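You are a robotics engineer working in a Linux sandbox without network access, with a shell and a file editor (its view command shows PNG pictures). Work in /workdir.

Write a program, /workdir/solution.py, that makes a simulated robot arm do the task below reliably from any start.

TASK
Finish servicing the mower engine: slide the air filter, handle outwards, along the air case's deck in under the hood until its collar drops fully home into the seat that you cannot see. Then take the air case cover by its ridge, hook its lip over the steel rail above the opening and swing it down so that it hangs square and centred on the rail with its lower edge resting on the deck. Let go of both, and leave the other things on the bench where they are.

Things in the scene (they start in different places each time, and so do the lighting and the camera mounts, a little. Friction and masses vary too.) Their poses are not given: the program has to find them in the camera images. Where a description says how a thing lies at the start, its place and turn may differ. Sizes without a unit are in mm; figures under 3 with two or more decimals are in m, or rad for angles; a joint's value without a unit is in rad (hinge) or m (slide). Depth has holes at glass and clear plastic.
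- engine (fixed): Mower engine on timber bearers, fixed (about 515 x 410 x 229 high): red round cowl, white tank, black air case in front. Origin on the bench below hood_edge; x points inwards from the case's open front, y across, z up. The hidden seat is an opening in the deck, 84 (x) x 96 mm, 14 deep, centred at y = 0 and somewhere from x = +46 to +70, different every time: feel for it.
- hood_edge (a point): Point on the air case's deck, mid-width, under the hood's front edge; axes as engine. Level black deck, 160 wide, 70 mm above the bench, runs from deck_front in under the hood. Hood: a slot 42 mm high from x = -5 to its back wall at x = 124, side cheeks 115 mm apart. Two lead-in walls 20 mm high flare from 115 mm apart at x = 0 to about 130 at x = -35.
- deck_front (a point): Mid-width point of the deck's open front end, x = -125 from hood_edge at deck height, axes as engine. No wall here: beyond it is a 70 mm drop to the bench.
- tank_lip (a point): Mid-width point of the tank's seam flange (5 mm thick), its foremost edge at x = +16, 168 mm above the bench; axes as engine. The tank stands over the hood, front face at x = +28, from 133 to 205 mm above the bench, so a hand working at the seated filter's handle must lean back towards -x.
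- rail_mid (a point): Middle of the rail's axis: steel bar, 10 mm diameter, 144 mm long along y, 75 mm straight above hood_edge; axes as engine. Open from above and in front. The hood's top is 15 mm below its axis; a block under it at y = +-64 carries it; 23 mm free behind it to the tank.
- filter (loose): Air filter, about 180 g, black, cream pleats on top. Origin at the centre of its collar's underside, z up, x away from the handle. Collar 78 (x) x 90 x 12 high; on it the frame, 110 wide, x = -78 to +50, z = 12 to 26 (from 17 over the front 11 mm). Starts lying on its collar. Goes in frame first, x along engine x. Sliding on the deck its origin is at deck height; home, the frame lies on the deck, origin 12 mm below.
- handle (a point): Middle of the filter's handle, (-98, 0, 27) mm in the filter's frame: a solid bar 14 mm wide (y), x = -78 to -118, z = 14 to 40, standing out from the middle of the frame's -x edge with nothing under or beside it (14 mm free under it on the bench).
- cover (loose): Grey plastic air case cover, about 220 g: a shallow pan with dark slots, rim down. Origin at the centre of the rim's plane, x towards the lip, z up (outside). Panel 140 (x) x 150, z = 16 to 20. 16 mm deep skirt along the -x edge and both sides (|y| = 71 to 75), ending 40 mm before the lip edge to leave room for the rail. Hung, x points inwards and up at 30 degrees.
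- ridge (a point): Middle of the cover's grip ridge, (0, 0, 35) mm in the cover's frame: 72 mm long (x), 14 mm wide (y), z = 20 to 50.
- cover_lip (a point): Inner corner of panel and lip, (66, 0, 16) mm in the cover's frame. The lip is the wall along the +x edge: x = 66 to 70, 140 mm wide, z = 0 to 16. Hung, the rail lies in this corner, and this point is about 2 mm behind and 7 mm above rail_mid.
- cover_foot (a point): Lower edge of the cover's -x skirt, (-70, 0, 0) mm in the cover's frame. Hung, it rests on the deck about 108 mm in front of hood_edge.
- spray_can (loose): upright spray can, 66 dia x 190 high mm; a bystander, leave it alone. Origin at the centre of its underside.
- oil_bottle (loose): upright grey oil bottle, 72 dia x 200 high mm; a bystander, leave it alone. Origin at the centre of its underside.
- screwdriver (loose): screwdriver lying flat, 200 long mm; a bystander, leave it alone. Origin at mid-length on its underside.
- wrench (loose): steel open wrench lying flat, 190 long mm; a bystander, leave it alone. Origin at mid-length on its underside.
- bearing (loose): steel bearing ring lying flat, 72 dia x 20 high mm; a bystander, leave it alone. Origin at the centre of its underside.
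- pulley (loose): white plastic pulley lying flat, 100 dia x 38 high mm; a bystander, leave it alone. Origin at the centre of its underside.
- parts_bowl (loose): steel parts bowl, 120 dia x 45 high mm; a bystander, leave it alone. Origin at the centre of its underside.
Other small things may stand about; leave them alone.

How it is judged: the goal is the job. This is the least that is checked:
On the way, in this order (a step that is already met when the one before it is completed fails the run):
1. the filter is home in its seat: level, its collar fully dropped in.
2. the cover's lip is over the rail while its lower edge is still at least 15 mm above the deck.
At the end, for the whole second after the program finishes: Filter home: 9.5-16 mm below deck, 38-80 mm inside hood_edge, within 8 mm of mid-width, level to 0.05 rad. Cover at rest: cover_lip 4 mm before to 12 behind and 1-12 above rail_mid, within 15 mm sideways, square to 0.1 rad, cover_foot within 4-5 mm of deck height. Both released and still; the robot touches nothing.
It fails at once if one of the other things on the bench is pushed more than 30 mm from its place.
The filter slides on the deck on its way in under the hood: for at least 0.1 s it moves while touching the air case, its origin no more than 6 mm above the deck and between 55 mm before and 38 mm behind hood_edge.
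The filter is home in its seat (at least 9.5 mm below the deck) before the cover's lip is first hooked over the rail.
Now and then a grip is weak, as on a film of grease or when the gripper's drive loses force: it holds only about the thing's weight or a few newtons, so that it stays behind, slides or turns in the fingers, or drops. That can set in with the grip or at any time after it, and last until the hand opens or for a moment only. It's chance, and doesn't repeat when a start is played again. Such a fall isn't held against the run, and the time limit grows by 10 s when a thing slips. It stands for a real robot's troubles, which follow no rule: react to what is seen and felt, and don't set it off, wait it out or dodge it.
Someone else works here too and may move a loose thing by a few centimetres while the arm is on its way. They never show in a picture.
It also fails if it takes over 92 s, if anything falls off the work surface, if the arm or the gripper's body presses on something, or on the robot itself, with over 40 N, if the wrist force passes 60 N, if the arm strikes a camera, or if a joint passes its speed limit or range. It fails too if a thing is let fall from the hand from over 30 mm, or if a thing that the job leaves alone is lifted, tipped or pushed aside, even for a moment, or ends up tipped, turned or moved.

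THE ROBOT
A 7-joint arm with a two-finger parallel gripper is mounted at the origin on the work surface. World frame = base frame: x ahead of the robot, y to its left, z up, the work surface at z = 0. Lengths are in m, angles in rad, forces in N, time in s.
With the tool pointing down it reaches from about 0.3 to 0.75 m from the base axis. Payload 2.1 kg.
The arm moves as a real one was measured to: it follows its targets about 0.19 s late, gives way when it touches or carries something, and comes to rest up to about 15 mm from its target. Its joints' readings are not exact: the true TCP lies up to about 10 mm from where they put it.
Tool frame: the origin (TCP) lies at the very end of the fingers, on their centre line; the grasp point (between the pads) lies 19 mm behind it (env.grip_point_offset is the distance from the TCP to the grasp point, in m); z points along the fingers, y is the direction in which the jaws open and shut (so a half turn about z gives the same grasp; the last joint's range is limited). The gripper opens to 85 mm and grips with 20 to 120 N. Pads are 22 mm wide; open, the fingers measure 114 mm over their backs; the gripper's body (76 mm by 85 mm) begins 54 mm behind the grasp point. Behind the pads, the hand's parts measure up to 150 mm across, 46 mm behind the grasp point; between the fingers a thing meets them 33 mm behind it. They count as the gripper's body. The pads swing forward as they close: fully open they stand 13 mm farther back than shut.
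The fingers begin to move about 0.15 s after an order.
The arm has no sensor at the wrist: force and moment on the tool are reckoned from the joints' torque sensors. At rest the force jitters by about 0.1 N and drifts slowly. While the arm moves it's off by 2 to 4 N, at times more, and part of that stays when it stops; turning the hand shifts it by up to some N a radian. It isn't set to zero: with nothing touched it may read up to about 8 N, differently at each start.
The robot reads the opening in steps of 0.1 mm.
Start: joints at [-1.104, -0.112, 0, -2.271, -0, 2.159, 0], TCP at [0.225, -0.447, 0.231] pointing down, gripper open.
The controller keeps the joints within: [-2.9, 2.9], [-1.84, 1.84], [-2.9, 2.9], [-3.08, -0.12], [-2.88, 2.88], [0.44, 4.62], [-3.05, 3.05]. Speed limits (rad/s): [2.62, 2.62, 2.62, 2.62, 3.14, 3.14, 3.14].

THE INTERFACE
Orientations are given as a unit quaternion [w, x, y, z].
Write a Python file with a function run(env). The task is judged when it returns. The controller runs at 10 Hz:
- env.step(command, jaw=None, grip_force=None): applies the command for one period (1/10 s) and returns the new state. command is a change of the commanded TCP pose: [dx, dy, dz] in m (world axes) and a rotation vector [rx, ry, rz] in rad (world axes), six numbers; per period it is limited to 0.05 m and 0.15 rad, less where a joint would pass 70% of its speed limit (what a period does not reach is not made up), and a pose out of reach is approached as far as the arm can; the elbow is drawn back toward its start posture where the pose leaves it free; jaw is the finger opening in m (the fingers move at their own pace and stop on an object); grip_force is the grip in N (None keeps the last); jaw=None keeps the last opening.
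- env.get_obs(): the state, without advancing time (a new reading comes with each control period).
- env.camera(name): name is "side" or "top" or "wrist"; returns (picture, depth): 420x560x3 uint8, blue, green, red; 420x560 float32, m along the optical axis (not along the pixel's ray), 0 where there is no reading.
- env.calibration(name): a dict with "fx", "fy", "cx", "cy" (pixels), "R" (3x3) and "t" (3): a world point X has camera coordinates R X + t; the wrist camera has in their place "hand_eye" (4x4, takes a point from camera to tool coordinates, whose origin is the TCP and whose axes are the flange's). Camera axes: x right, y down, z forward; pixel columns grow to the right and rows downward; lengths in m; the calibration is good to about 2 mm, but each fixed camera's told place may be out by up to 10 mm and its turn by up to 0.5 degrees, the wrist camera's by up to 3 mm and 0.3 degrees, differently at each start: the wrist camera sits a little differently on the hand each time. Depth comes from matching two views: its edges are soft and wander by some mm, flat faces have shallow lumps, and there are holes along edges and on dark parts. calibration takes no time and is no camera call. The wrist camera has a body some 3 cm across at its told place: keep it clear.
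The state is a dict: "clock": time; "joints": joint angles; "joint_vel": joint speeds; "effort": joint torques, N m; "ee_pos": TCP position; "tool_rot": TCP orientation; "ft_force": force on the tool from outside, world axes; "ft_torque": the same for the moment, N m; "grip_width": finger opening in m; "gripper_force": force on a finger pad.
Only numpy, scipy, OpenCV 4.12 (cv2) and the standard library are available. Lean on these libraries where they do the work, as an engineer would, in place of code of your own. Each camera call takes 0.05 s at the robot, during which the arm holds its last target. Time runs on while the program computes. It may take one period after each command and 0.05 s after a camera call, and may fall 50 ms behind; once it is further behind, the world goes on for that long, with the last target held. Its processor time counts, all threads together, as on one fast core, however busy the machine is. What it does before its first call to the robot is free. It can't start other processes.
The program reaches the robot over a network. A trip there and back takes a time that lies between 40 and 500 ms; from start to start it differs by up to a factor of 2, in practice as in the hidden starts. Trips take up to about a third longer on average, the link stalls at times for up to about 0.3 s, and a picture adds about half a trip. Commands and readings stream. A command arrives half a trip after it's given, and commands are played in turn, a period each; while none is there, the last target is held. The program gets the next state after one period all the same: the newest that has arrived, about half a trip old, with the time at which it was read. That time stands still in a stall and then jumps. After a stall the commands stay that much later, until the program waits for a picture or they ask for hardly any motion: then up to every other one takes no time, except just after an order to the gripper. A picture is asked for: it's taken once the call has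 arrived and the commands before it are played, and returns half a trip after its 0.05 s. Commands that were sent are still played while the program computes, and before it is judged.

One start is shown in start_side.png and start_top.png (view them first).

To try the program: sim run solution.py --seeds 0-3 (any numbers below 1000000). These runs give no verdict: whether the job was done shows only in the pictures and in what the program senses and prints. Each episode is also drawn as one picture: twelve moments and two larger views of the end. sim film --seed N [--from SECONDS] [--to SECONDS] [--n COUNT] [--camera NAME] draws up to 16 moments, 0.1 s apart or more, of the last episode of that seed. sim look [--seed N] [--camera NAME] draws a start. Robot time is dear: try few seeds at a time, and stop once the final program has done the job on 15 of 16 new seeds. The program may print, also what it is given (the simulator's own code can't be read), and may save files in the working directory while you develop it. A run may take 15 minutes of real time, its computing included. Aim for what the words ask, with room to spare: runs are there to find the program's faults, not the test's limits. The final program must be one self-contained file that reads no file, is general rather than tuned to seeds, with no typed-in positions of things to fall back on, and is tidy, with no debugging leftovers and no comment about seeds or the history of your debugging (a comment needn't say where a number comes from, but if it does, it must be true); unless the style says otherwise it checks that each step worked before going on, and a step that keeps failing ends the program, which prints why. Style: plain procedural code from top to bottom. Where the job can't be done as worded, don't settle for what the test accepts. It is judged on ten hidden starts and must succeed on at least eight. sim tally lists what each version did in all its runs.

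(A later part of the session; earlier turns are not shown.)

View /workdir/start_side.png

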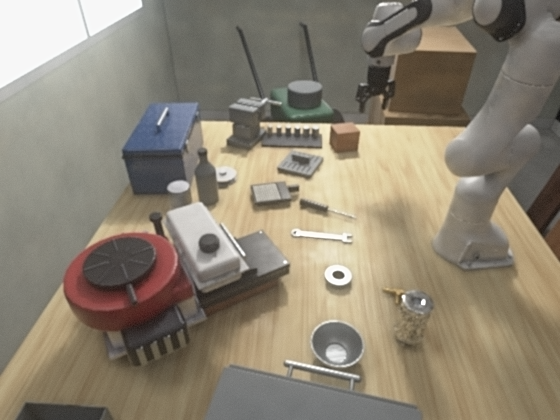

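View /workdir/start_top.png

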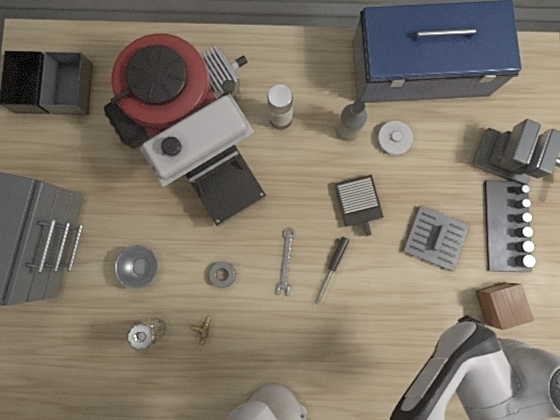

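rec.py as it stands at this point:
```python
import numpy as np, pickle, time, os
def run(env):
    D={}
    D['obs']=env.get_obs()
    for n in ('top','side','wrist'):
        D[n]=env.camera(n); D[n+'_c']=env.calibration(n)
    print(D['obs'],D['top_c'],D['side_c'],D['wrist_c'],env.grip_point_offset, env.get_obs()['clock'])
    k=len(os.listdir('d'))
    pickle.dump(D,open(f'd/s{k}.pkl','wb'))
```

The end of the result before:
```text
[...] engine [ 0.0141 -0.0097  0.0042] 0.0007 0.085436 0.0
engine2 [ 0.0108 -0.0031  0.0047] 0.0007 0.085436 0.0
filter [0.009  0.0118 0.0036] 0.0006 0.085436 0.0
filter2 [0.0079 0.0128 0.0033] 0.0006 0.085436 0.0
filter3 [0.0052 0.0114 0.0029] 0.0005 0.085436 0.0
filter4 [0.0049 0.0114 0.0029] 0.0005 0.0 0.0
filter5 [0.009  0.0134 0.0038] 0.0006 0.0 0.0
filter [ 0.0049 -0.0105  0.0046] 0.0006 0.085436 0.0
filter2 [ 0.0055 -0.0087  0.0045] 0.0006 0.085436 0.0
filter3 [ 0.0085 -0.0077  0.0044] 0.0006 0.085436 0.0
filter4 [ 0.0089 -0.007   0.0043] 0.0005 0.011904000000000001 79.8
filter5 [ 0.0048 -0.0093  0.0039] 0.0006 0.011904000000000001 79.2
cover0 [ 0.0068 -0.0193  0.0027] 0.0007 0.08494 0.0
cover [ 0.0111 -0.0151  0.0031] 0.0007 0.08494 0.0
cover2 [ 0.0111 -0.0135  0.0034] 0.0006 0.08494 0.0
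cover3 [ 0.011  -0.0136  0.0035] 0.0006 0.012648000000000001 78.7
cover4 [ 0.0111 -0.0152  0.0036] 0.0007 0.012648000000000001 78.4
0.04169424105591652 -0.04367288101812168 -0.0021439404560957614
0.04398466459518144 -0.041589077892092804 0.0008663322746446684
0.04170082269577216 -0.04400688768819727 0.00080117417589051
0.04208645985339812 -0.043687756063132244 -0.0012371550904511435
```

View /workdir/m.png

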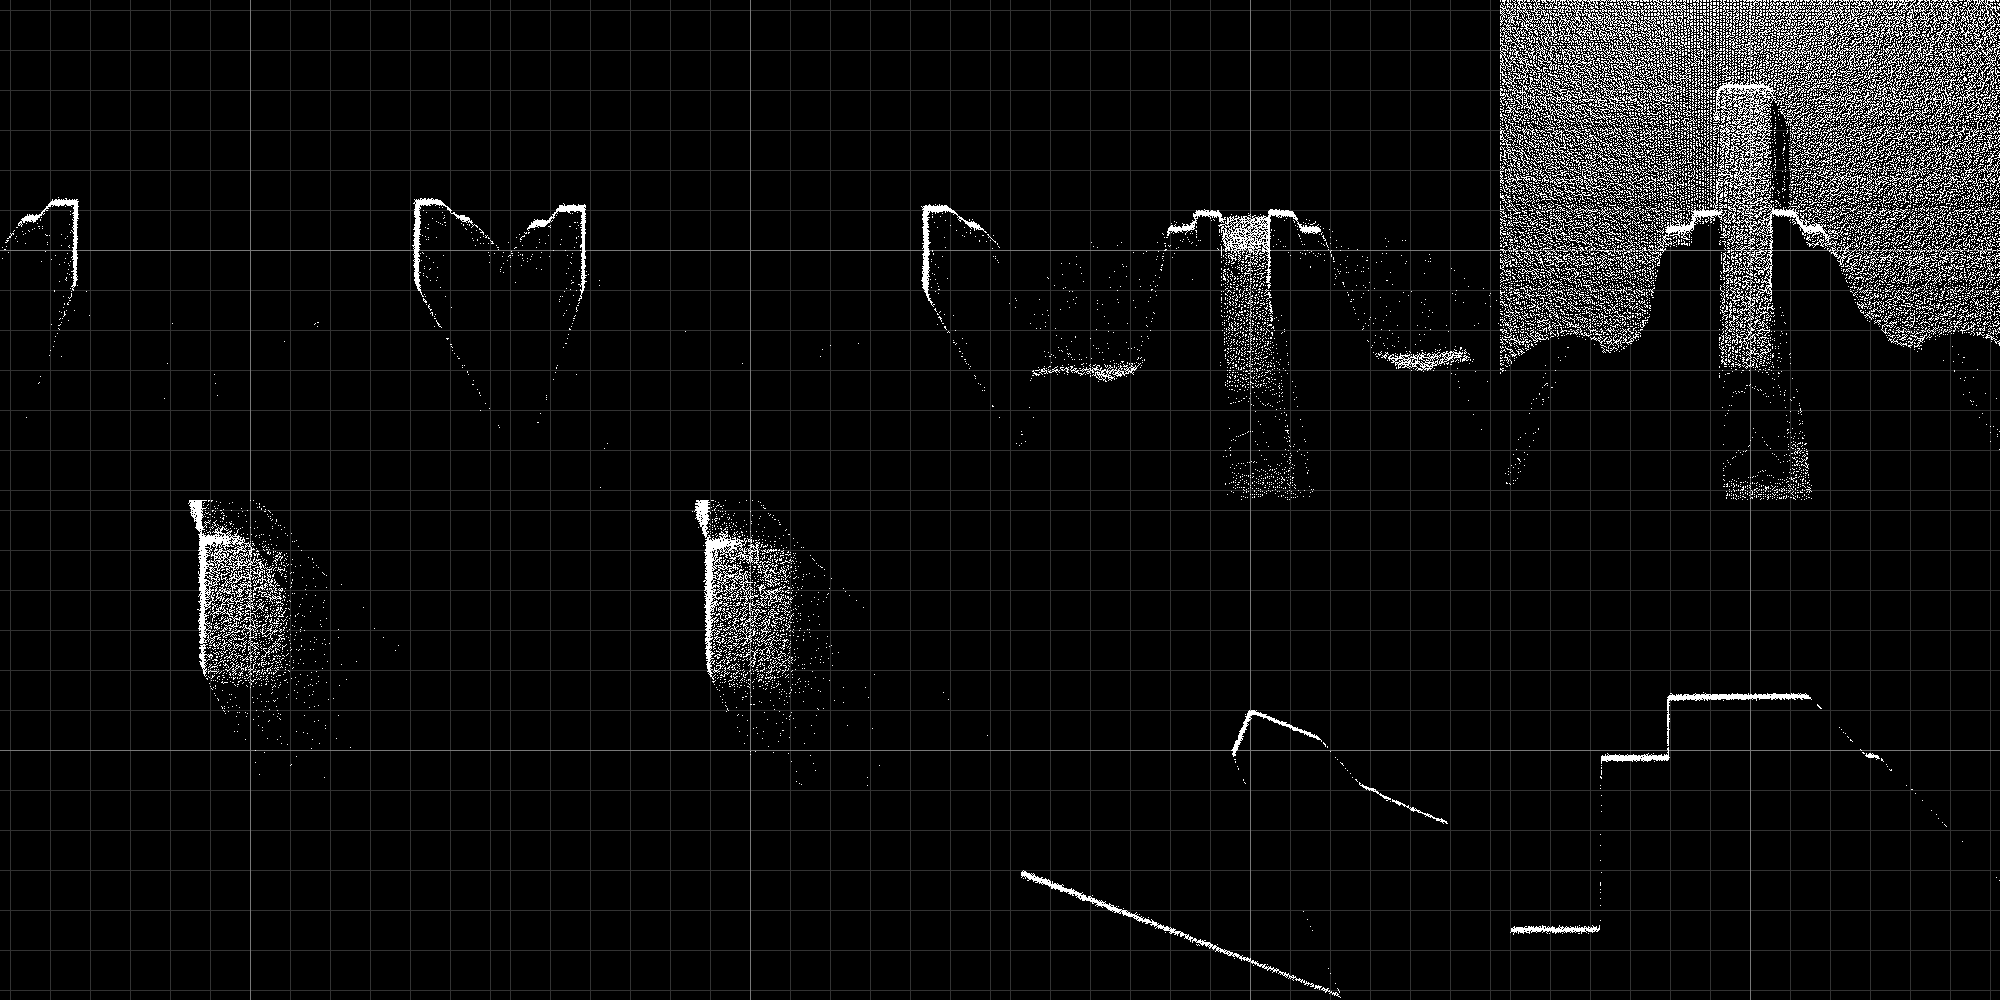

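```bash
cd /workdir; cat > solution.py <<'E'
"""Slide the air filter into its seat, then hang the air case cover on its rail.

Poses are 4x4 matrices, lengths in m, angles in rad.  The top camera says roughly where
things are; the wrist camera measures them, and how they sit in the fingers; the seat,
the rail and the deck are found by feel, with the arm's own give as the spring.
"""
from types import SimpleNamespace

import cv2
import numpy as np
from numpy.linalg import inv, norm
from scipy.optimize import least_squares
from scipy.spatial.transform import Rotation


# ---------------------------------------------------------------- poses

def pose(x=0.0, y=0.0, z=0.0, yaw=0.0, pitch=0.0):
    """A positive pitch raises the x axis."""
    T = np.eye(4)
    T[:3, :3] = Rotation.from_euler("ZY", [yaw, -pitch]).as_matrix()
    T[:3, 3] = x, y, z
    return T


def hand(x, z, lean):
    """Fingers down, jaws across y, the wrist leaning back towards -x."""
    return pose(x, 0, z, pitch=lean) @ np.diag([1.0, -1.0, -1.0, 1.0])


def apply(T, points):
    return np.asarray(points) @ T[:3, :3].T + T[:3, 3]


def difference(A, B):
    """Shift and rotation vector, in world axes, that take pose B to pose A."""
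    turn = Rotation.from_matrix(A[:3, :3] @ B[:3, :3].T).as_rotvec()
    return np.r_[A[:3, 3] - B[:3, 3], turn]


def shifted(T, change):
    out = T.copy()
    out[:3, 3] += change[:3]
    out[:3, :3] = Rotation.from_rotvec(change[3:]).as_matrix() @ T[:3, :3]
    return out


def raised(T, height):
    return pose(z=height) @ T


def yaw_of(T):
    return np.arctan2(T[1, 0], T[0, 0])


def pitch_of(T):
    return np.arctan2(T[2, 0], T[2, 2])


def tilt_of(T):
    return np.arccos(min(T[2, 2], 1.0))


def levelled(T):
    return pose(*T[:3, 3], yaw=yaw_of(T))


# ---------------------------------------------------------------- the things
# face and mark: upward rectangles (x0, x1, half width, z), the large one and a raised one.
# edges: for each of the two, which of its sides (-x, +x, -y, +y) fall away.
# profile: the segments (x0, z0, x1, z1) of the mid-plane that show between the fingers.
# look, hover, grasp: poses of the hand in the thing's frame.

DECK_HEIGHT = 0.070
ENGINE = SimpleNamespace(
    name="engine", rest=DECK_HEIGHT,
    face=(-0.125, -0.040, 0.080, 0.0), mark=(0.045, 0.085, 0.060, 0.135),
    edges=((1, 0, 1, 1), (0, 0, 0, 0)),
    look=hand(-0.115, 0.110, 0.38))
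FILTER = SimpleNamespace(
    name="filter", rest=0.0,
    face=(-0.078, 0.050, 0.055, 0.026), mark=(-0.118, -0.078, 0.007, 0.040),
    edges=((1, 1, 1, 1), (1, 0, 1, 1)),
    profile=np.array([(-0.118, 0.014, -0.118, 0.040), (-0.118, 0.040, -0.078, 0.040),
                      (-0.078, 0.0265, 0.050, 0.0265)]),
    look=hand(-0.070, 0.140, 0.38), hover=hand(-0.103, 0.070, 0.38),
    grasp=hand(-0.095, 0.021, 0.38))
COVER = SimpleNamespace(
    name="cover", rest=0.0,
    face=(-0.070, 0.070, 0.075, 0.020), mark=(-0.036, 0.036, 0.007, 0.050),
    edges=((1, 1, 1, 1), (1, 1, 1, 1)),
    profile=np.array([(-0.036, 0.020, -0.036, 0.050), (-0.036, 0.050, 0.036, 0.050),
                      (-0.070, 0.020, -0.036, 0.020)]),
    look=hand(-0.060, 0.140, 0.38), hover=hand(-0.003, 0.080, 0.0),
    grasp=hand(-0.003, 0.028, 0.0))

COLLAR_NOSE = 0.039             # the collar's front edge, x in the filter's frame
SEAT_NEAR, SEAT_FAR = 0.046, 0.070
SEAT_DROP = 0.012
RAIL = np.array([0.0, 0.0, 0.075])              # in the engine's frame
RAIL_HOOKED = np.array([0.061, 0.0, 0.011])     # the rail's axis in the hung cover's frame
COVER_LIP = np.array([0.066, 0.0, 0.016])
COVER_FOOT = np.array([-0.070, 0.0, 0.0])
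HUNG_PITCH = np.radians(30)
HOOK_PITCH = np.radians(15)     # leaves the cover's foot 32 mm above the deck

OPEN, AJAR = 0.085, 0.045
GRIP, LOOSE_GRIP = 100.0, 20.0
TRIES = 4
CELL = 0.004                    # grid on which shapes are searched for


# ---------------------------------------------------------------- seeing

def make_view(depth, calibration, camera_pose):
    return SimpleNamespace(
        depth=np.where(depth > 0, depth, np.nan), pose=camera_pose,
        focal=np.array([calibration["fx"], calibration["fy"]]),
        centre=np.array([calibration["cx"], calibration["cy"]]))


def cloud(view, frame, stride):
    """The picture's points in the given frame; NaN where there is no reading."""
    depth = view.depth[::stride, ::stride, None]
    v, u = np.indices(depth.shape[:2]) * stride
    rays = (np.stack([u, v], -1) - view.centre) / view.focal
    return apply(inv(frame) @ view.pose, np.concatenate([rays * depth, depth], -1))


def probe(view, frame, points):
    """What the camera sees on its lines of sight through the points, in their frame."""
    to_camera = inv(view.pose) @ frame
    local = apply(to_camera, points)
    ahead = np.maximum(local[..., 2:], 1e-3)
    pixel = np.rint(local[..., :2] / ahead * view.focal + view.centre).astype(int)
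    inside = np.clip(pixel, 0, np.array(view.depth.shape[::-1]) - 1)
    depth = view.depth[inside[..., 1], inside[..., 0]]
    depth[(inside != pixel).any(-1)] = np.nan
    return apply(inv(to_camera), local / ahead * depth[..., None])


def grid(xs, ys, z):
    x, y = np.meshgrid(xs, ys)
    return np.stack([x, y, np.full_like(x, z)], -1)


def within(points, rect, margin=0.0):
    x, y = points[..., 0], points[..., 1]
    return (x > rect[0] - margin) & (x < rect[1] + margin) & (abs(y) < rect[2] + margin)


def plane_through(points):
    """A frame on the best plane through the points, z up, x nearest the world's x."""
    middle = points.mean(0)
    normal = np.linalg.svd(points - middle, full_matrices=False)[2][2]
    normal *= np.sign(normal[2])
    y = np.cross(normal, [1.0, 0.0, 0.0])
    y /= norm(y)
    T = np.eye(4)
    T[:3] = np.c_[np.cross(y, normal), y, normal, middle]
    return T


def match_shape(view, thing, base, reach, tolerance):
    """Best place and turn for the thing with its origin on the plane base: (score, pose)."""
    axis = np.arange(-reach, reach, CELL)
    layers = [(abs(probe(view, base, grid(axis, axis, z))[..., 2] - z) < tolerance).astype(np.float32)
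              for z in (thing.face[3], thing.mark[3])]
    half = np.arange(-35, 36) * CELL
    best = (-np.inf, None)
    for yaw in np.radians(np.arange(-180, 180, 10)):
        points = apply(pose(yaw=-yaw), grid(half, half, 0.0))
        face, mark = within(points, thing.face), within(points, thing.mark)
        rim = within(points, thing.face, 0.012) & ~face
        rim &= thing.edges[0][1] | (points[..., 0] < thing.face[1])
        kernels = (face / face.sum() - rim / rim.sum(), 0.5 * mark / mark.sum())
        score = sum(cv2.filter2D(layer, -1, kernel.astype(np.float32), borderType=cv2.BORDER_CONSTANT)
                    for layer, kernel in zip(layers, kernels))
        _, top, _, (i, j) = cv2.minMaxLoc(score)
        if top > best[0]:
            best = (top, base @ pose(axis[i], axis[j], yaw=yaw))
    return best


def face_points(thing):
    """Sample points on the large face, away from the raised one, and on the raised one."""
    face, mark = (grid(np.arange(x0 + 0.003, x1 - 0.002, step), np.arange(0.003 - w, w - 0.002, step), z)
                  .reshape(-1, 3) for (x0, x1, w, z), step in ((thing.face, 0.005), (thing.mark, 0.003)))
    return face[~within(face, thing.mark, 0.006)], mark


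def edge_points(view, thing, T, reach, tolerance):
    """Where the faces are seen to fall away: points, outward normals, offsets from the model."""
    steps = np.arange(-reach - 0.003, reach + 0.003, 0.0005)
    found = []
    for (x0, x1, w, z), sides in zip((thing.face, thing.mark), thing.edges):
        xs, ys = np.arange(x0 + 0.004, x1 - 0.003, 0.004), np.arange(0.003 - w, w - 0.002, 0.004)
        lines = (([x0], ys, (-1, 0, 0)), ([x1], ys, (1, 0, 0)), (xs, [-w], (0, -1, 0)), (xs, [w], (0, 1, 0)))
        for used, (line_x, line_y, normal) in zip(sides, lines):
            if not used:
                continue
            line, normal = grid(line_x, line_y, z).reshape(-1, 3), np.array(normal, float)
            seen = probe(view, T, line[:, None] + steps[:, None] * normal)
            on, below = abs(seen[..., 2] - z) < tolerance, seen[..., 2] - z < -tolerance
            last = np.cumsum(on * 1 - below, 1).argmax(1).clip(5, len(steps) - 7)
            row = np.arange(len(line))
            window = last[:, None] + np.arange(6)
            good = (on[row, last] & (on[row[:, None], window - 5].sum(1) >= 4)
                    & (below[row[:, None], window + 1].sum(1) >= 3))
            points = seen[row, last][good]
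            found.append(np.c_[points, np.tile(normal, (len(points), 1)), (points - line[good]) @ normal])
    found = np.concatenate(found)
    return found[:, :3], found[:, 3:6], found[:, 6]


def robust_solve(A, b, scale):
    weight = np.ones(len(b))
    for _ in range(4):
        x = np.linalg.solve(A.T * weight @ A + np.diag([1e-2, 1e-5, 1e-5] if A[:, 0].all() else [1e-2, 1e-2, 1e-5]),
                            A.T * weight @ b)
        weight = 1 / (1 + ((b - A @ x) / scale) ** 2)
    return x


def refine(view, thing, T):
    """Fit the thing's faces and edges to a wrist picture, from a near guess; None if they don't fit."""
    face, mark = face_points(thing)
    for reach, band in ((0.016, 0.010), (0.008, 0.005), (0.004, 0.003), (0.003, 0.002)):
        seen = probe(view, T, face)
        seen = seen[abs(seen[:, 2] - thing.face[3]) < band]
        if len(seen) < 40:
            return None
        z, roll, pitch = robust_solve(np.c_[np.ones(len(seen)), seen[:, 1], -seen[:, 0]],
                                      seen[:, 2] - thing.face[3], 0.001)
        T = T @ shifted(np.eye(4), np.array([0, 0, z, roll, pitch, 0]))
        points, normals, offsets = edge_points(view, thing, T, reach, 0.0025)
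        x, y, yaw = robust_solve(np.c_[normals[:, :2], np.cross(points, normals)[:, 2]], offsets, 0.001)
        T = T @ pose(x, y, yaw=yaw)
    fits = abs(offsets) < 0.002
    outlined = all((fits & (normals[:, axis] != 0)).sum() >= 8 for axis in (0, 1))
    height = probe(view, T, face)[:, 2] - thing.face[3]
    solid = (height < -0.004).sum() < 0.1 * (abs(height) < 0.004).sum()
    marked = thing is ENGINE or (abs(probe(view, T, mark)[:, 2] - thing.mark[3]) < 0.003).mean() > 0.4
    return T if outlined and solid and marked else None


def search(view, thing, near):
    """Look for the thing in a wrist picture, on each of the large planes about a point."""
    points = cloud(view, np.eye(4), 7)
    normals = np.cross(points[2:, :-2] - points[:-2, :-2], points[:-2, 2:] - points[:-2, :-2]).reshape(-1, 3)
    points = points[:-2, :-2].reshape(-1, 3)
    normals /= norm(normals, axis=1, keepdims=True)
    keep = (norm(points - near, axis=1) < 0.25) & (points[:, 2] > 0.014) & (abs(normals[:, 2]) > 0.4)
    points, normals = points[keep], normals[keep]
    for _ in range(5):
        if len(points) < 60:
            break
        every = len(points) // 60
        on = abs(normals[::every] @ points.T - (normals * points).sum(1)[::every, None]) < 0.003
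        on = on[on.sum(1).argmax()]
        plane = plane_through(points[on])
        score, T = match_shape(view, thing, plane @ pose(z=-thing.face[3]), 0.2, 0.004)
        T = refine(view, thing, T) if score > 0.5 else None
        if T is not None:
            return T
        points, normals = points[~on], normals[~on]
    return None


def profile_distances(points, segments):
    """Distance of each (x, z) point from each segment."""
    along = segments[:, 2:] - segments[:, :2]
    offset = points[:, None] - segments[:, :2]
    share = ((offset * along).sum(-1) / (along ** 2).sum(-1)).clip(0, 1)
    return norm(offset - share[..., None] * along, axis=-1)


def fit_profile(view, thing, tool, held):
    """The held thing's pose in the tool's frame; None if it is not near the guess held.

    The flat pads leave it free only to slide and turn in their plane.
    """
    points = cloud(view, tool, 2).reshape(-1, 3)
    points = apply(inv(held), points[abs(points[:, 1]) < 0.003])
    points = points[profile_distances(points[:, ::2], thing.profile).min(1) < 0.030]
    if len(points) < 60:
        return None
    pivot = inv(held)[:3, 3] * [1, 0, 1]

    def slip(p):
        return pose(*(pivot + [p[0], 0, p[1]]), pitch=p[2]) @ pose(*-pivot)

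    def distances(p):
        return profile_distances(apply(inv(slip(p)), points)[:, ::2], thing.profile)

    p = np.zeros(3)
    for scale in (0.004, 0.0007):
        p = least_squares(lambda p: distances(p).min(1), p + 1e-4, x_scale=(0.01, 0.01, 0.2),
                          loss="cauchy", f_scale=scale, max_nfev=20).x
    back, top, _ = (distances(p) < 0.0012).sum(0)
    return held @ slip(p) if back >= 20 and top >= 20 else None


def survey(arm, things):
    """Rough poses, from the top camera, of things that lie level; None for one not found."""
    calibration = arm.env.calibration("top")
    to_camera = np.eye(4)
    to_camera[:3] = np.c_[calibration["R"], calibration["t"]]
    view = make_view(cv2.medianBlur(arm.env.camera("top")[1], 3), calibration, inv(to_camera))
    points = cloud(view, np.eye(4), 6).reshape(-1, 3)
    bench = np.eye(4)
    for band in (0.025, 0.010, 0.005):
        bench = plane_through(points[abs(apply(inv(bench), points)[:, 2]) < band])
    matches = [match_shape(view, thing, bench @ pose(z=thing.rest), 0.6, 0.007) for thing in things]
    return [pose(T[0, 3], T[1, 3], thing.rest, yaw_of(T)) if score > 0.85 else None
            for thing, (score, T) in zip(things, matches)]


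def wrist_view(arm):
    depth = arm.env.camera("wrist")[1]
    arm.obs = arm.env.get_obs()
    return make_view(depth, arm.lens, tool_pose(arm) @ arm.hand_eye)


def calibrate_wrist_camera(arm):
    """Correct the camera's told place with the open pads, whose faces it can see."""
    points = cloud(wrist_view(arm), tool_pose(arm), 1).reshape(-1, 3)
    x, y, z = points[(points[:, 2] > -0.045) & (points[:, 2] < -0.025)].T
    half = arm.obs["grip_width"] / 2
    inner = [y[(abs(x) < 0.006) & (abs(y - side) < 0.006)] for side in (-half, half)]
    flank = x[(abs(x + 0.011) < 0.005) & (abs(abs(y) - half - 0.003) < 0.003)]
    if min(len(flank), *map(len, inner)) > 30:
        arm.hand_eye[:2, 3] -= np.median(flank) + 0.011, np.mean([np.median(side) for side in inner])
E
cat > t1.py <<'E'
from solution import *
import solution as s,pickle,time
np.set_printoptions(linewidth=200,suppress=True,precision=4)
def desc(T): return None if T is None else ((T[:3,3]*1e3).round(1),Rotation.from_matrix(T[:3,:3]).as_euler('ZYX').round(3))
def tp(o):
    T=np.eye(4);T[:3,:3]=Rotation.from_quat(o['tool_rot'],scalar_first=True).as_matrix();T[:3,3]=o['ee_pos'];return T
if __name__=='__main__':
  ms=s.match_shape
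  def m2(*a):
    r=ms(*a);print('   score',a[1].name,round(r[0],2));return r
  s.match_shape=m2
  for k in range(4):
    D=pickle.load(open(f'd/s{k}.pkl','rb'))
    env=SimpleNamespace(camera=lambda n:D[n],calibration=lambda n:D[n+'_c'])
    t=time.process_time();print([desc(T) for T in survey(SimpleNamespace(env=env),[ENGINE,FILTER,COVER])],time.process_time()-t)
  for f in ('d/ex4.pkl','d/ex5.pkl'):
    L,S,C=pickle.load(open(f,'rb'))
    for tag,(im,d),c,o in S[1:]:
        th={'eng':ENGINE,'fil':FILTER,'cov':COVER}[tag[:3]]
        v=make_view(d,c,tp(o)@c['hand_eye']);t=time.process_time()
        if o['grip_width']>.02: T=search(v,th,o['ee_pos']*[1,1,0])
        else: T=fit_profile(v,th,tp(o),inv(th.grasp)); T=None if T is None else inv(T)
        print(tag,desc(T),round(time.process_time()-t,2))
E
python3 t1.py
```

```text
Traceback (most recent call last):
  File "/workdir/t1.py", line 15, in <module>
    t=time.process_time();print([desc(T) for T in survey(SimpleNamespace(env=env),[ENGINE,FILTER,COVER])],time.process_time()-t)
                                                  ~~~~~~^^^^^^^^^^^^^^^^^^^^^^^^^^^^^^^^^^^^^^^^^^^^^^^^
  File "/workdir/solution.py", line 314, in survey
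    matches = [match_shape(view, thing, bench @ pose(z=thing.rest), 0.6, 0.007) for thing in things]
               ~~~~~~~~~~~^^^^^^^^^^^^^^^^^^^^^^^^^^^^^^^^^^^^^^^^^^^^^^^^^^^^^
  File "/workdir/t1.py", line 10, in m2
    r=ms(*a);print('   score',a[1].name,round(r[0],2));return r
  File "/workdir/solution.py", line 175, in match_shape
    rim &= thing.edges[0][1] | (points[..., 0] < thing.face[1])
numpy._core._exceptions._UFuncOutputCastingError: Cannot cast ufunc 'bitwise_and' output from dtype('int64') to dtype('bool') with casting rule 'same_kind'
```

```bash
cd /workdir; sed -i 's/rim &= thing.edges\[0\]\[1\] |/rim \&= bool(thing.edges[0][1]) |/' solution.py; python3 t1.py
```

```text
   score engine 1.37
   score filter 1.28
   score cover 1.22
[(array([679.8, 126.8,  70. ]), array([0.698, 0.   , 0.   ])), (array([607.7, -77.6,   0. ]), array([-0.,  0.,  0.])), (array([ 535.7, -405.6,    0. ]), array([-2.967,  0.   ,  0.   ]))] 1.0861050469999998
   score engine 1.37
   score filter 1.24
   score cover 1.21
[(array([667.2, 221.8,  70. ]), array([0.698, 0.   , 0.   ])), (array([ 539.1, -333.6,    0. ]), array([0.349, 0.   , 0.   ])), (array([635.1, -57.6,   0. ]), array([-3.142,  0.   ,  0.   ]))] 1.0385502570000003
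   score engine 1.37
   score filter 1.21
   score cover 1.22
[(array([671.8, 229. ,  70. ]), array([0.524, 0.   , 0.   ])), (array([ 516.1, -334.8,    0. ]), array([-0.349,  0.   ,  0.   ])), (array([584.1, -30.8,   0. ]), array([-2.793,  0.   ,  0.   ]))] 1.059938379
   score engine 1.36
   score filter 1.26
   score cover 1.3
[(array([703.4, 120.7,  70. ]), array([0.524, 0.   , 0.   ])), (array([ 659.2, -171.3,    0. ]), array([0., 0., 0.])), (array([ 415.2, -235.3,    0. ]), array([-2.967,  0.   ,  0.   ]))] 0.9784685519999998
   score cover 1.27
cover (array([582.9, -40.6,   3.3]), array([-2.847,  0.005,  0.021])) 0.12
   score cover 1.24
cover2 (array([581.1, -36.3,   4.3]), array([-2.844,  0.001,  0.009])) 0.13
   score engine 0.93
engine (array([674.6, 223.7,  75. ]), array([ 0.497, -0.008, -0.016])) 0.12
   score engine 0.96
engine2 (array([672.6, 227.2,  75.6]), array([ 0.499, -0.006, -0.008])) 0.12
   score filter 0.33
   score filter 0.82
   score filter 0.14
   score filter 0.81
   score filter 0.42
filter None 0.53
   score filter 0.03
   score filter 0.97
   score filter 0.41
   score filter 0.47
   score filter 0.82
filter2 None 0.57
   score filter 0.04
   score filter 0.64
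   score filter 0.36
   score filter 1.18
   score filter 0.43
filter3 None 0.55
filter4 (array([-109.1,   -0. ,    2.2]), array([0.   , 0.014, 3.142])) 0.04
filter5 (array([-109.5,   -0. ,   -7. ]), array([0.   , 0.022, 3.142])) 0.04
   score filter 1.25
filter (array([ 528.5, -354.9,    4.1]), array([-0.388,  0.005, -0.012])) 0.13
   score filter 1.2
filter2 (array([ 529.1, -354. ,    4.3]), array([-0.384,  0.006, -0.011])) 0.11
   score filter 0.93
filter3 (array([ 529.9, -353. ,    3.8]), array([-0.384,  0.019, -0.004])) 0.12
filter4 (array([-111.2,   -0. ,   21.6]), array([ 0.   , -0.388,  3.142])) 0.04
filter5 (array([-111. ,   -0. ,   21.5]), array([ 0.   , -0.402,  3.142])) 0.02
   score cover 1.05
cover0 (array([582.1, -40.4,  -0.1]), array([-2.837, -0.   ,  0.022])) 0.11
   score cover 1.26
cover (array([582.5, -38.1,   3.3]), array([-2.845,  0.006,  0.017])) 0.12
   score cover 1.13
cover2 (array([582.2, -36.7,   3.5]), array([-2.84 ,  0.006,  0.016])) 0.11
cover3 (array([ 4.8, -0. , 23.4]), array([0.   , 0.009, 3.142])) 0.05
cover4 (array([ 4.7, -0. , 23.4]), array([0.   , 0.01 , 3.142])) 0.04
```

```bash
cd /workdir; python3 - <<'E'
s=open('solution.py').read()
a=s.index("        x = np.linalg.solve(A.T * weight @ A + np.diag"); b=s.index("        weight = 1 / (1 +")
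s=s[:a]+"        x = np.linalg.solve(A.T * weight @ A + 1e-6 * np.eye(3), A.T * weight @ b)\n"+s[b:]
open('part1.py','w').write(s)
E
cat > part2.py <<'E'


# ---------------------------------------------------------------- moving

PERIOD = 0.1
LAG = 3             # a reading shows the goal of about this many commands ago
TRIM_GAIN = 0.2
TRIM_LIMIT = np.array([0.02, 0.02, 0.02, 0.05, 0.05, 0.05])


def tool_pose(arm):
    T = np.eye(4)
    T[:3, :3] = Rotation.from_quat(np.roll(arm.obs["tool_rot"], -1)).as_matrix()
    T[:3, 3] = arm.obs["ee_pos"]
    return T


def connect(env):
    lens = env.calibration("wrist")
    arm = SimpleNamespace(env=env, obs=env.get_obs(), lens=lens, hand_eye=np.array(lens["hand_eye"]),
                          trim=np.zeros(6))
    arm.command = tool_pose(arm)
    arm.goals = [arm.command] * LAG
    return arm


def tick(arm, goal, steer=True, **gripper):
    """One period towards goal.  Steering trims away the arm's sag; without it the arm is a spring."""
    motion = difference(goal, arm.goals[0])
    if steer and norm(motion[:3]) < 0.018 and norm(motion[3:]) < 0.06:
        arm.trim += TRIM_GAIN * difference(arm.goals[0], tool_pose(arm))
        arm.trim = arm.trim.clip(-TRIM_LIMIT, TRIM_LIMIT)
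    command = shifted(goal, arm.trim)
    arm.obs = arm.env.step(difference(command, arm.command), **gripper)
    arm.command, arm.goals = command, arm.goals[1:] + [goal]


def pause(arm, seconds, **gripper):
    for _ in range(round(seconds / PERIOD)):
        tick(arm, arm.goals[-1], steer=False, **gripper)


def settle(arm, tolerance):
    """Steer until the hand is at rest within tolerance of its goal, for two seconds at most."""
    for _ in range(20):
        before = tool_pose(arm)
        tick(arm, arm.goals[-1])
        error = difference(arm.goals[-1], tool_pose(arm))
        creep = difference(tool_pose(arm), before)
        if (norm(error[:3]) < tolerance and norm(error[3:]) < 5 * tolerance
                and norm(creep[:3]) < 0.0008 and norm(creep[3:]) < 0.003):
            break


def move(arm, goal, speed=0.25, steer=True, bow=(0, 0, 0), limit=18.0, holding=False):
    """Move smoothly, bowed aside at half way; False if stopped by a force or an emptied hand."""
    start, force = arm.goals[-1], arm.obs["ft_force"].copy()
    change = difference(goal, start)
    count = int(max(norm(change[:3]) / speed, norm(change[3:]) / 0.6) / PERIOD) + 3
    for t in np.arange(1, count + 1) / count:
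        s = t * t * (3 - 2 * t)
        tick(arm, shifted(start, s * change + np.r_[bow, 0, 0, 0] * 4 * s * (1 - s)), steer)
        if norm(arm.obs["ft_force"] - force) > limit:
            relax(arm)
            return False
        if holding and not gripping(arm):
            return False
    return True


def relax(arm):
    """Stop pressing: make the hand's goal the place where it is."""
    arm.trim *= 0.5
    move(arm, tool_pose(arm), speed=0.15, steer=False, limit=np.inf)


def gripping(arm):
    return 0.008 < arm.obs["grip_width"] < 0.018


def check_grip(arm, thing, held):
    """Measure how the thing sits in the hand; None if it is gone or has turned too far to use."""
    view = wrist_view(arm)
    held = fit_profile(view, thing, tool_pose(arm), held) if gripping(arm) else None
    if held is None:
        return None
    slip = thing.grasp @ held
    shift = apply(slip, thing.grasp[:3, 3]) - thing.grasp[:3, 3]
    return held if abs(pitch_of(slip)) < 0.2 and abs(shift[0]) < 0.02 and abs(shift[2]) < 0.010 else None


def let_go(arm):
    """Open the fingers and draw them straight back."""
    pause(arm, 0.6, jaw=AJAR)
    relax(arm)
    move(arm, arm.goals[-1] @ pose(z=-0.05), speed=0.12, steer=False)
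    pause(arm, 0.1, jaw=OPEN)


# ---------------------------------------------------------------- finding and taking

def travel(arm, engine, goal):
    """Take the empty hand to goal, keeping it above the case and in front of the tank."""
    place = apply(inv(engine), goal[:3, 3])
    if abs(place[1]) < 0.2:
        goal = shifted(goal, np.r_[engine[:3, :3] @ [min(0, -0.09 - place[0]), 0, max(0, 0.1 - place[2])], 0, 0, 0])
    if arm.goals[-1][2, 3] < 0.11:
        move(arm, raised(arm.goals[-1], 0.12 - arm.goals[-1][2, 3]))
    if not move(arm, goal, speed=0.3):
        raise RuntimeError("the empty hand ran into something")
    settle(arm, 0.015)


def outwards(thing, T):
    """From above the cover is the same both ways round; its lip lies away from the robot."""
    if thing is COVER and T[:2, 0] @ T[:2, 3] < 0:
        return T @ pose(yaw=np.pi)
    return T


def find(arm, engine, thing, guess):
    """Find the thing with the wrist camera: at the guess, from higher up, then by the top camera."""
    for attempt in range(3):
        if attempt == 2:
            travel(arm, engine, arm.start)
            guess, = survey(arm, [thing])
            if guess is None:
                break
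        guess = outwards(thing, guess)
        travel(arm, engine, raised(levelled(guess) @ thing.look, 0.12 * (attempt == 1)))
        view = wrist_view(arm)
        T = search(view, thing, guess[:3, 3])
        if T is not None:
            return outwards(thing, T)
    raise RuntimeError(f"cannot find the {thing.name} lying the right way up")


def measure_engine(arm, guess):
    for _ in range(TRIES):
        travel(arm, guess, guess @ ENGINE.look)
        view = wrist_view(arm)
        engine = refine(view, ENGINE, guess)
        if engine is not None:
            return refine(view, ENGINE, engine), view
    raise RuntimeError("cannot make out the air case's deck")


def take(arm, thing, T):
    """Grip the thing seen at T; its pose in the hand, or None with the hand open and clear."""
    for _ in range(TRIES):
        if not move(arm, T @ thing.hover, speed=0.15):
            return None
        settle(arm, 0.005)
        view = wrist_view(arm)
        seen = refine(view, thing, T)
        if seen is None:
            return None
        moved, T = norm(seen[:3, 3] - T[:3, 3]), seen
        if moved < 0.008:
            break
    pause(arm, 0.1, jaw=AJAR, grip_force=GRIP)
    if move(arm, T @ pose(z=0.004) @ thing.grasp, speed=0.06, limit=10.0):
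        move(arm, T @ thing.grasp, speed=0.03)
        settle(arm, 0.002)
        pause(arm, 0.8, jaw=0.0)
        held = check_grip(arm, thing, inv(thing.grasp))
        if held is not None:
            return held
    let_go(arm)
    return None


def put_down(arm, thing, place):
    """Lay a thing that has slipped flat at place, with a grip loose enough for it to turn back."""
    if gripping(arm):
        goal = place @ thing.grasp
        move(arm, raised(goal, max(0, arm.goals[-1][2, 3] - goal[2, 3])), speed=0.15, holding=True)
        pause(arm, 0.1, grip_force=LOOSE_GRIP)
        move(arm, goal, speed=0.06, steer=False, limit=12.0, holding=True)
        pause(arm, 0.3)
    let_go(arm)


def carry(arm, thing, held, goal):
    """Lift the thing and bring it to goal above the deck; its pose in the hand, or None if let go."""
    start = tool_pose(arm) @ held
    if start[2, 3] > DECK_HEIGHT - 0.02:
        route = [(start @ pose(z=0.022), (0, 0, 0)), (goal, (0, 0, 0))]
    else:
        lifted = raised(levelled(start), DECK_HEIGHT + 0.025 - start[2, 3])
        half_way = shifted(lifted, difference(goal, lifted) / 2)
        half_way[:2, 3] -= 0.04 * half_way[:2, 3] / norm(half_way[:2, 3])
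        route = [(raised(start, 0.02), (0, 0, 0)), (lifted, (0, 0, 0)), (half_way, (0, 0, 0)), (goal, (0, 0, 0))]
    for waypoint, bow in route:
        arrived = move(arm, waypoint @ inv(held), speed=0.2, holding=True)
        held = check_grip(arm, thing, held) if arrived else None
        if held is None:
            print(f"the {thing.name} slipped on the way")
            put_down(arm, thing, start)
            return None
    return held


# ---------------------------------------------------------------- the filter

NOSE_DOWN = -0.05


def filter_is_home(engine, T):
    local = inv(engine) @ T
    x, y, z = local[:3, 3]
    return (SEAT_NEAR - 0.008 < x < SEAT_FAR + 0.008 and abs(y) < 0.008
            and z < -SEAT_DROP + 0.003 and tilt_of(local) < 0.04)


def nose_at(x, height, pitch):
    """The filter's pose with its origin at x and its collar's front edge at height."""
    return pose(x, 0, height - COLLAR_NOSE * np.sin(pitch), pitch=pitch)


def seat_filter(arm, engine, held):
    """Slide the filter in, nose down, until its collar meets the seat's far wall; press it home."""
    def aim(T):
        return engine @ T @ inv(held)

    def felt():
        return inv(engine) @ tool_pose(arm) @ held

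    x = felt()[0, 3]
    if x < -0.06:
        x = -0.09
        move(arm, aim(nose_at(x, 0.005, NOSE_DOWN)), speed=0.06)
        settle(arm, 0.002)
    force = arm.obs["ft_force"].copy()
    while x < SEAT_FAR + 0.03 and gripping(arm):
        x += 0.005 if x < SEAT_NEAR - 0.015 else 0.0025
        height = np.interp(x, (-0.07, -0.04, 0.0, 0.04), (0.005, -0.004, -0.005, -0.011))
        tick(arm, aim(nose_at(x, height, NOSE_DOWN)), steer=x < -0.055)
        push = (force - arm.obs["ft_force"]) @ engine[:3, 0]
        if push > 20 or (x > SEAT_NEAR and push > 9 and x - felt()[0, 3] > 0.018):
            break
    x = felt()[0, 3]
    move(arm, aim(pose(x, 0, -SEAT_DROP - 0.008, pitch=NOSE_DOWN / 3)), speed=0.04, steer=False)
    pause(arm, 0.4)
    while felt()[2, 3] > -SEAT_DROP / 2 and x > SEAT_NEAR - 0.02 and gripping(arm):
        x -= 0.0015
        tick(arm, aim(pose(x, 0, -SEAT_DROP - 0.004, pitch=NOSE_DOWN / 3)), steer=False)


def fit_filter(arm, engine, guess):
    """Get the filter home; returns the engine's pose as last measured."""
    for _ in range(TRIES):
        T = find(arm, engine, FILTER, guess)
        if filter_is_home(engine, T):
            return engine
        guess = T
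        held = take(arm, FILTER, T)
        if held is None:
            continue
        x, y, z = apply(inv(engine), T[:3, 3])
        if x < -0.05 or abs(y) > 0.012 or z < -0.02:
            held = carry(arm, FILTER, held, engine @ pose(-0.1, 0, 0.027))
        if held is None:
            guess = arm.released @ inv(FILTER.grasp)
            continue
        seat_filter(arm, engine, held)
        let_go(arm)
        guess = arm.released @ held
        engine, view = measure_engine(arm, engine)
        T = refine(view, FILTER, guess)
        if T is not None and filter_is_home(engine, T):
            return engine
        print("the filter is not home yet")
    raise RuntimeError("could not seat the filter")


# ---------------------------------------------------------------- the cover

def cover_is_hung(engine, T):
    local = inv(engine) @ T
    x, y, z = apply(local, COVER_LIP) - RAIL
    return (-0.003 < x < 0.008 and abs(y) < 0.010 and 0.002 < z < 0.011
            and abs(apply(local, COVER_FOOT)[2]) < 0.004 and abs(yaw_of(local)) < 0.06)


def on_rail(rail, pitch, gap=0.0, lift=0.0):
    """The cover's pose about the rail, with a gap behind its lip and lifted off it."""
    return pose(*rail, pitch=pitch) @ pose(*(np.array([gap, 0, lift]) - RAIL_HOOKED))


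def hook_cover(arm, engine, held):
    """Lower the lip behind the rail, draw it back against it, and swing the cover down."""
    def aim(T):
        return engine @ T @ inv(held)

    move(arm, aim(on_rail(RAIL, HOOK_PITCH, 0.0055, 0.025)), speed=0.06, holding=True)
    settle(arm, 0.002)
    move(arm, aim(on_rail(RAIL, HOOK_PITCH, 0.0055, 0.004)), speed=0.04, holding=True, limit=10)
    move(arm, aim(on_rail(RAIL, HOOK_PITCH, 0.0055, -0.004)), speed=0.04, steer=False, holding=True)
    pause(arm, 0.3)
    move(arm, aim(on_rail(RAIL, HOOK_PITCH, -0.010, -0.004)), speed=0.04, steer=False, holding=True)
    pause(arm, 0.4)
    for pitch in np.linspace(HOOK_PITCH, HUNG_PITCH + 0.02, 16):
        tick(arm, aim(on_rail(RAIL, pitch, -0.004, -0.004)), steer=False)
    pause(arm, 0.5)
    return True


def hang_cover(arm, engine, guess):
    for _ in range(TRIES):
        guess = find(arm, engine, COVER, guess)
        held = take(arm, COVER, guess)
        if held is None:
            continue
        held = carry(arm, COVER, held, engine @ on_rail(RAIL, HOOK_PITCH, -0.025, 0.03))
        if held is None:
            guess = arm.released @ inv(COVER.grasp)
            continue
        hooked = hook_cover(arm, engine, held)
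        let_go(arm)
        guess = arm.released @ held
        travel(arm, engine, engine @ ENGINE.look)
        T = refine(wrist_view(arm), COVER, guess)
        if hooked and T is not None and cover_is_hung(engine, T):
            return
        print("the cover does not hang right yet")
    raise RuntimeError("could not hang the cover")


def run(env):
    arm = connect(env)
    arm.start = tool_pose(arm)
    try:
        calibrate_wrist_camera(arm)
        engine, air_filter, cover = rough = survey(arm, [ENGINE, FILTER, COVER])
        if any(T is None for T in rough):
            raise RuntimeError("the top camera does not show the engine, the filter and the cover")
        engine, _ = measure_engine(arm, engine)
        engine = fit_filter(arm, engine, air_filter)
        hang_cover(arm, engine, cover)
        print("done: the filter is home and the cover hangs on its rail")
    except RuntimeError as reason:
        print("giving up:", reason)
E
sed -i 's/    pause(arm, 0.6, jaw=AJAR)/    arm.released = tool_pose(arm)\n&/' part2.py
cat part1.py part2.py > solution.py
cat > harness.py <<'E'

# ---- development harness
import pickle as _pk, os as _os, time as _time
_run=run
def _d(T): return None if T is None else '[%6.1f %6.1f %6.1f | y%.3f p%.3f r%.3f]'%(*(T[:3,3]*1e3),*(Rotation.from_matrix(T[:3,:3]).as_euler('ZYX')*[1,-1,1]))
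class _Env:
    def __init__(s,e): s.e=e;s.L=[];s.S=[];s.tag='';s.arm=None;s.ev=[];s.hook=None;s.jaw=None
    def step(s,c,**k):
        if s.hook: k=s.hook(s,k)
        o=s.e.step(c,**k); s.L.append((s.tag,np.array(c),k,o,s.arm.trim.copy(),s.arm.goals[-1])); return o
    def get_obs(s): return s.e.get_obs()
    def calibration(s,n): return s.e.calibration(n)
    def camera(s,n):
        a=s.e.camera(n); s.S.append((s.tag,n,cv2.imencode('.jpg',a[0])[1],a[1].astype(np.float32),s.e.calibration(n),s.e.get_obs())); return a
def run(env):
    E=_Env(env);g=globals();out=[]
    def say(*a): out.append('%5.1f '%env.get_obs()['clock']+' '.join(map(str,a)))
    g['print']=say
    def wrap(n,rep=None):
        f=g[n]
        def w(*a,**k):
            old=E.tag;E.tag=n if rep!='keep' else old
            E.ev.append((n,len(E.L),[x for x in a if isinstance(x,np.ndarray)]))
            r=f(*a,**k);E.tag=old
            if callable(rep): say(n,rep(a,r))
            return r
        g[n]=w
    def conn(a,r): E.arm=r; return ''
    wrap('connect',conn)
    wrap('survey',lambda a,r:[_d(T) for T in r])
    wrap('calibrate_wrist_camera',lambda a,r:((a[0].hand_eye-a[0].lens['hand_eye'])[:3,3]*1e3).round(1))
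    wrap('measure_engine',lambda a,r:_d(r[0]))
    wrap('find',lambda a,r:a[2].name+_d(r))
    wrap('check_grip',lambda a,r:(_d(None if r is None else inv(r)),round(a[0].obs['grip_width']*1e3,1),round(a[0].obs['gripper_force'])))
    wrap('filter_is_home',lambda a,r:(bool(r),_d(inv(a[0])@a[1])))
    wrap('cover_is_hung',lambda a,r:(bool(r),'lip',((apply(inv(a[0])@a[1],COVER_LIP)-RAIL)*1e3).round(1),'foot',(apply(inv(a[0])@a[1],COVER_FOOT)*1e3).round(1),_d(inv(a[0])@a[1])))
    for n in ('take','carry','seat_filter','hook_cover','let_go','put_down'): wrap(n)
    if '_setup' in g: _setup(E,say)
    try: _run(E)
    finally:
        del g['print']
        k=len(_os.listdir('d'));print('log',k);print('\n'.join(o for o in out if 'connect' not in o))
        _pk.dump((E.L,E.S,E.ev,E.arm.hand_eye),open(f'd/r{k}.pkl','wb'))
E
cat solution.py harness.py > dev.py; sim run dev.py --seeds 2
```

```text
seed 2: ran (69.88 s, 2.94 s of it while the program computed)
  peaks (forces smoothed over 0.04 s; joint_speed as a share of its limit): {'wrist_N': 28.02, 'joint_speed': 0.48}; upsets: ['filter was moved 19 mm at 6.7 s']
  printed:
    log 6
      0.2 calibrate_wrist_camera [-1.8  1.1  0. ]
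      1.2 survey ['[ 671.9  230.9   70.0 | y0.524 p-0.000 r0.000]', '[ 516.2 -333.0    0.0 | y-0.349 p-0.000 r0.000]', '[ 584.2  -33.0    0.0 | y-2.793 p-0.000 r0.000]']
      5.1 measure_engine [ 672.2  224.7   75.0 | y0.500 p0.009 r-0.012]
      8.0 find filter[ 526.4 -355.1    3.4 | y-0.386 p-0.007 r-0.011]
      8.0 filter_is_home (False, '[-406.6 -438.0  -72.9 | y-0.886 p-0.022 r-0.011]')
     14.0 check_grip ('[ -97.4   -0.0   23.8 | y0.000 p0.382 r3.142]', 11.7, 98)
     14.6 check_grip ('[ -97.4   -0.0   23.9 | y0.000 p0.385 r3.142]', 11.7, 98)
     15.3 check_grip ('[ -97.4   -0.0   23.8 | y0.000 p0.386 r3.142]', 11.7, 98)
     16.8 check_grip ('[ -97.4   -0.0   23.7 | y0.000 p0.386 r3.142]', 11.7, 98)
     18.4 check_grip ('[ -97.4   -0.0   23.8 | y0.000 p0.386 r3.142]', 11.7, 98)
     33.7 measure_engine [ 674.7  225.8   75.9 | y0.502 p0.012 r-0.010]
     33.7 filter_is_home (False, '[  56.4   -3.0  -14.5 | y-0.003 p-0.045 r0.001]')
     33.7 the filter is not home yet
     37.4 find filter[ 726.1  244.5   62.1 | y0.498 p-0.010 r-0.012]
     37.4 filter_is_home (False, '[  53.9   -8.2  -14.4 | y-0.004 p-0.022 r-0.002]')
     45.9 check_grip ('[ -93.3   -0.0   21.7 | y0.000 p0.359 r3.142]', 11.8, 98)
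     51.8 measure_engine [ 672.0  225.4   75.2 | y0.500 p0.010 r-0.009]
     51.8 filter_is_home (False, '[  62.4   -0.3  -14.8 | y-0.001 p-0.045 r-0.000]')
     51.8 the filter is not home yet
     53.5 find filter[ 618.7  166.5   48.6 | y-2.647 p-0.010 r0.014]
     53.5 filter_is_home (False, '[ -75.2  -25.9  -26.1 | y3.137 p-0.000 r0.005]')
     68.5 survey [None]
     68.5 giving up: cannot find the filter lying the right way up
seed 2 drawn, picture: /workdir/pics/film_7_2.png
1 run
```

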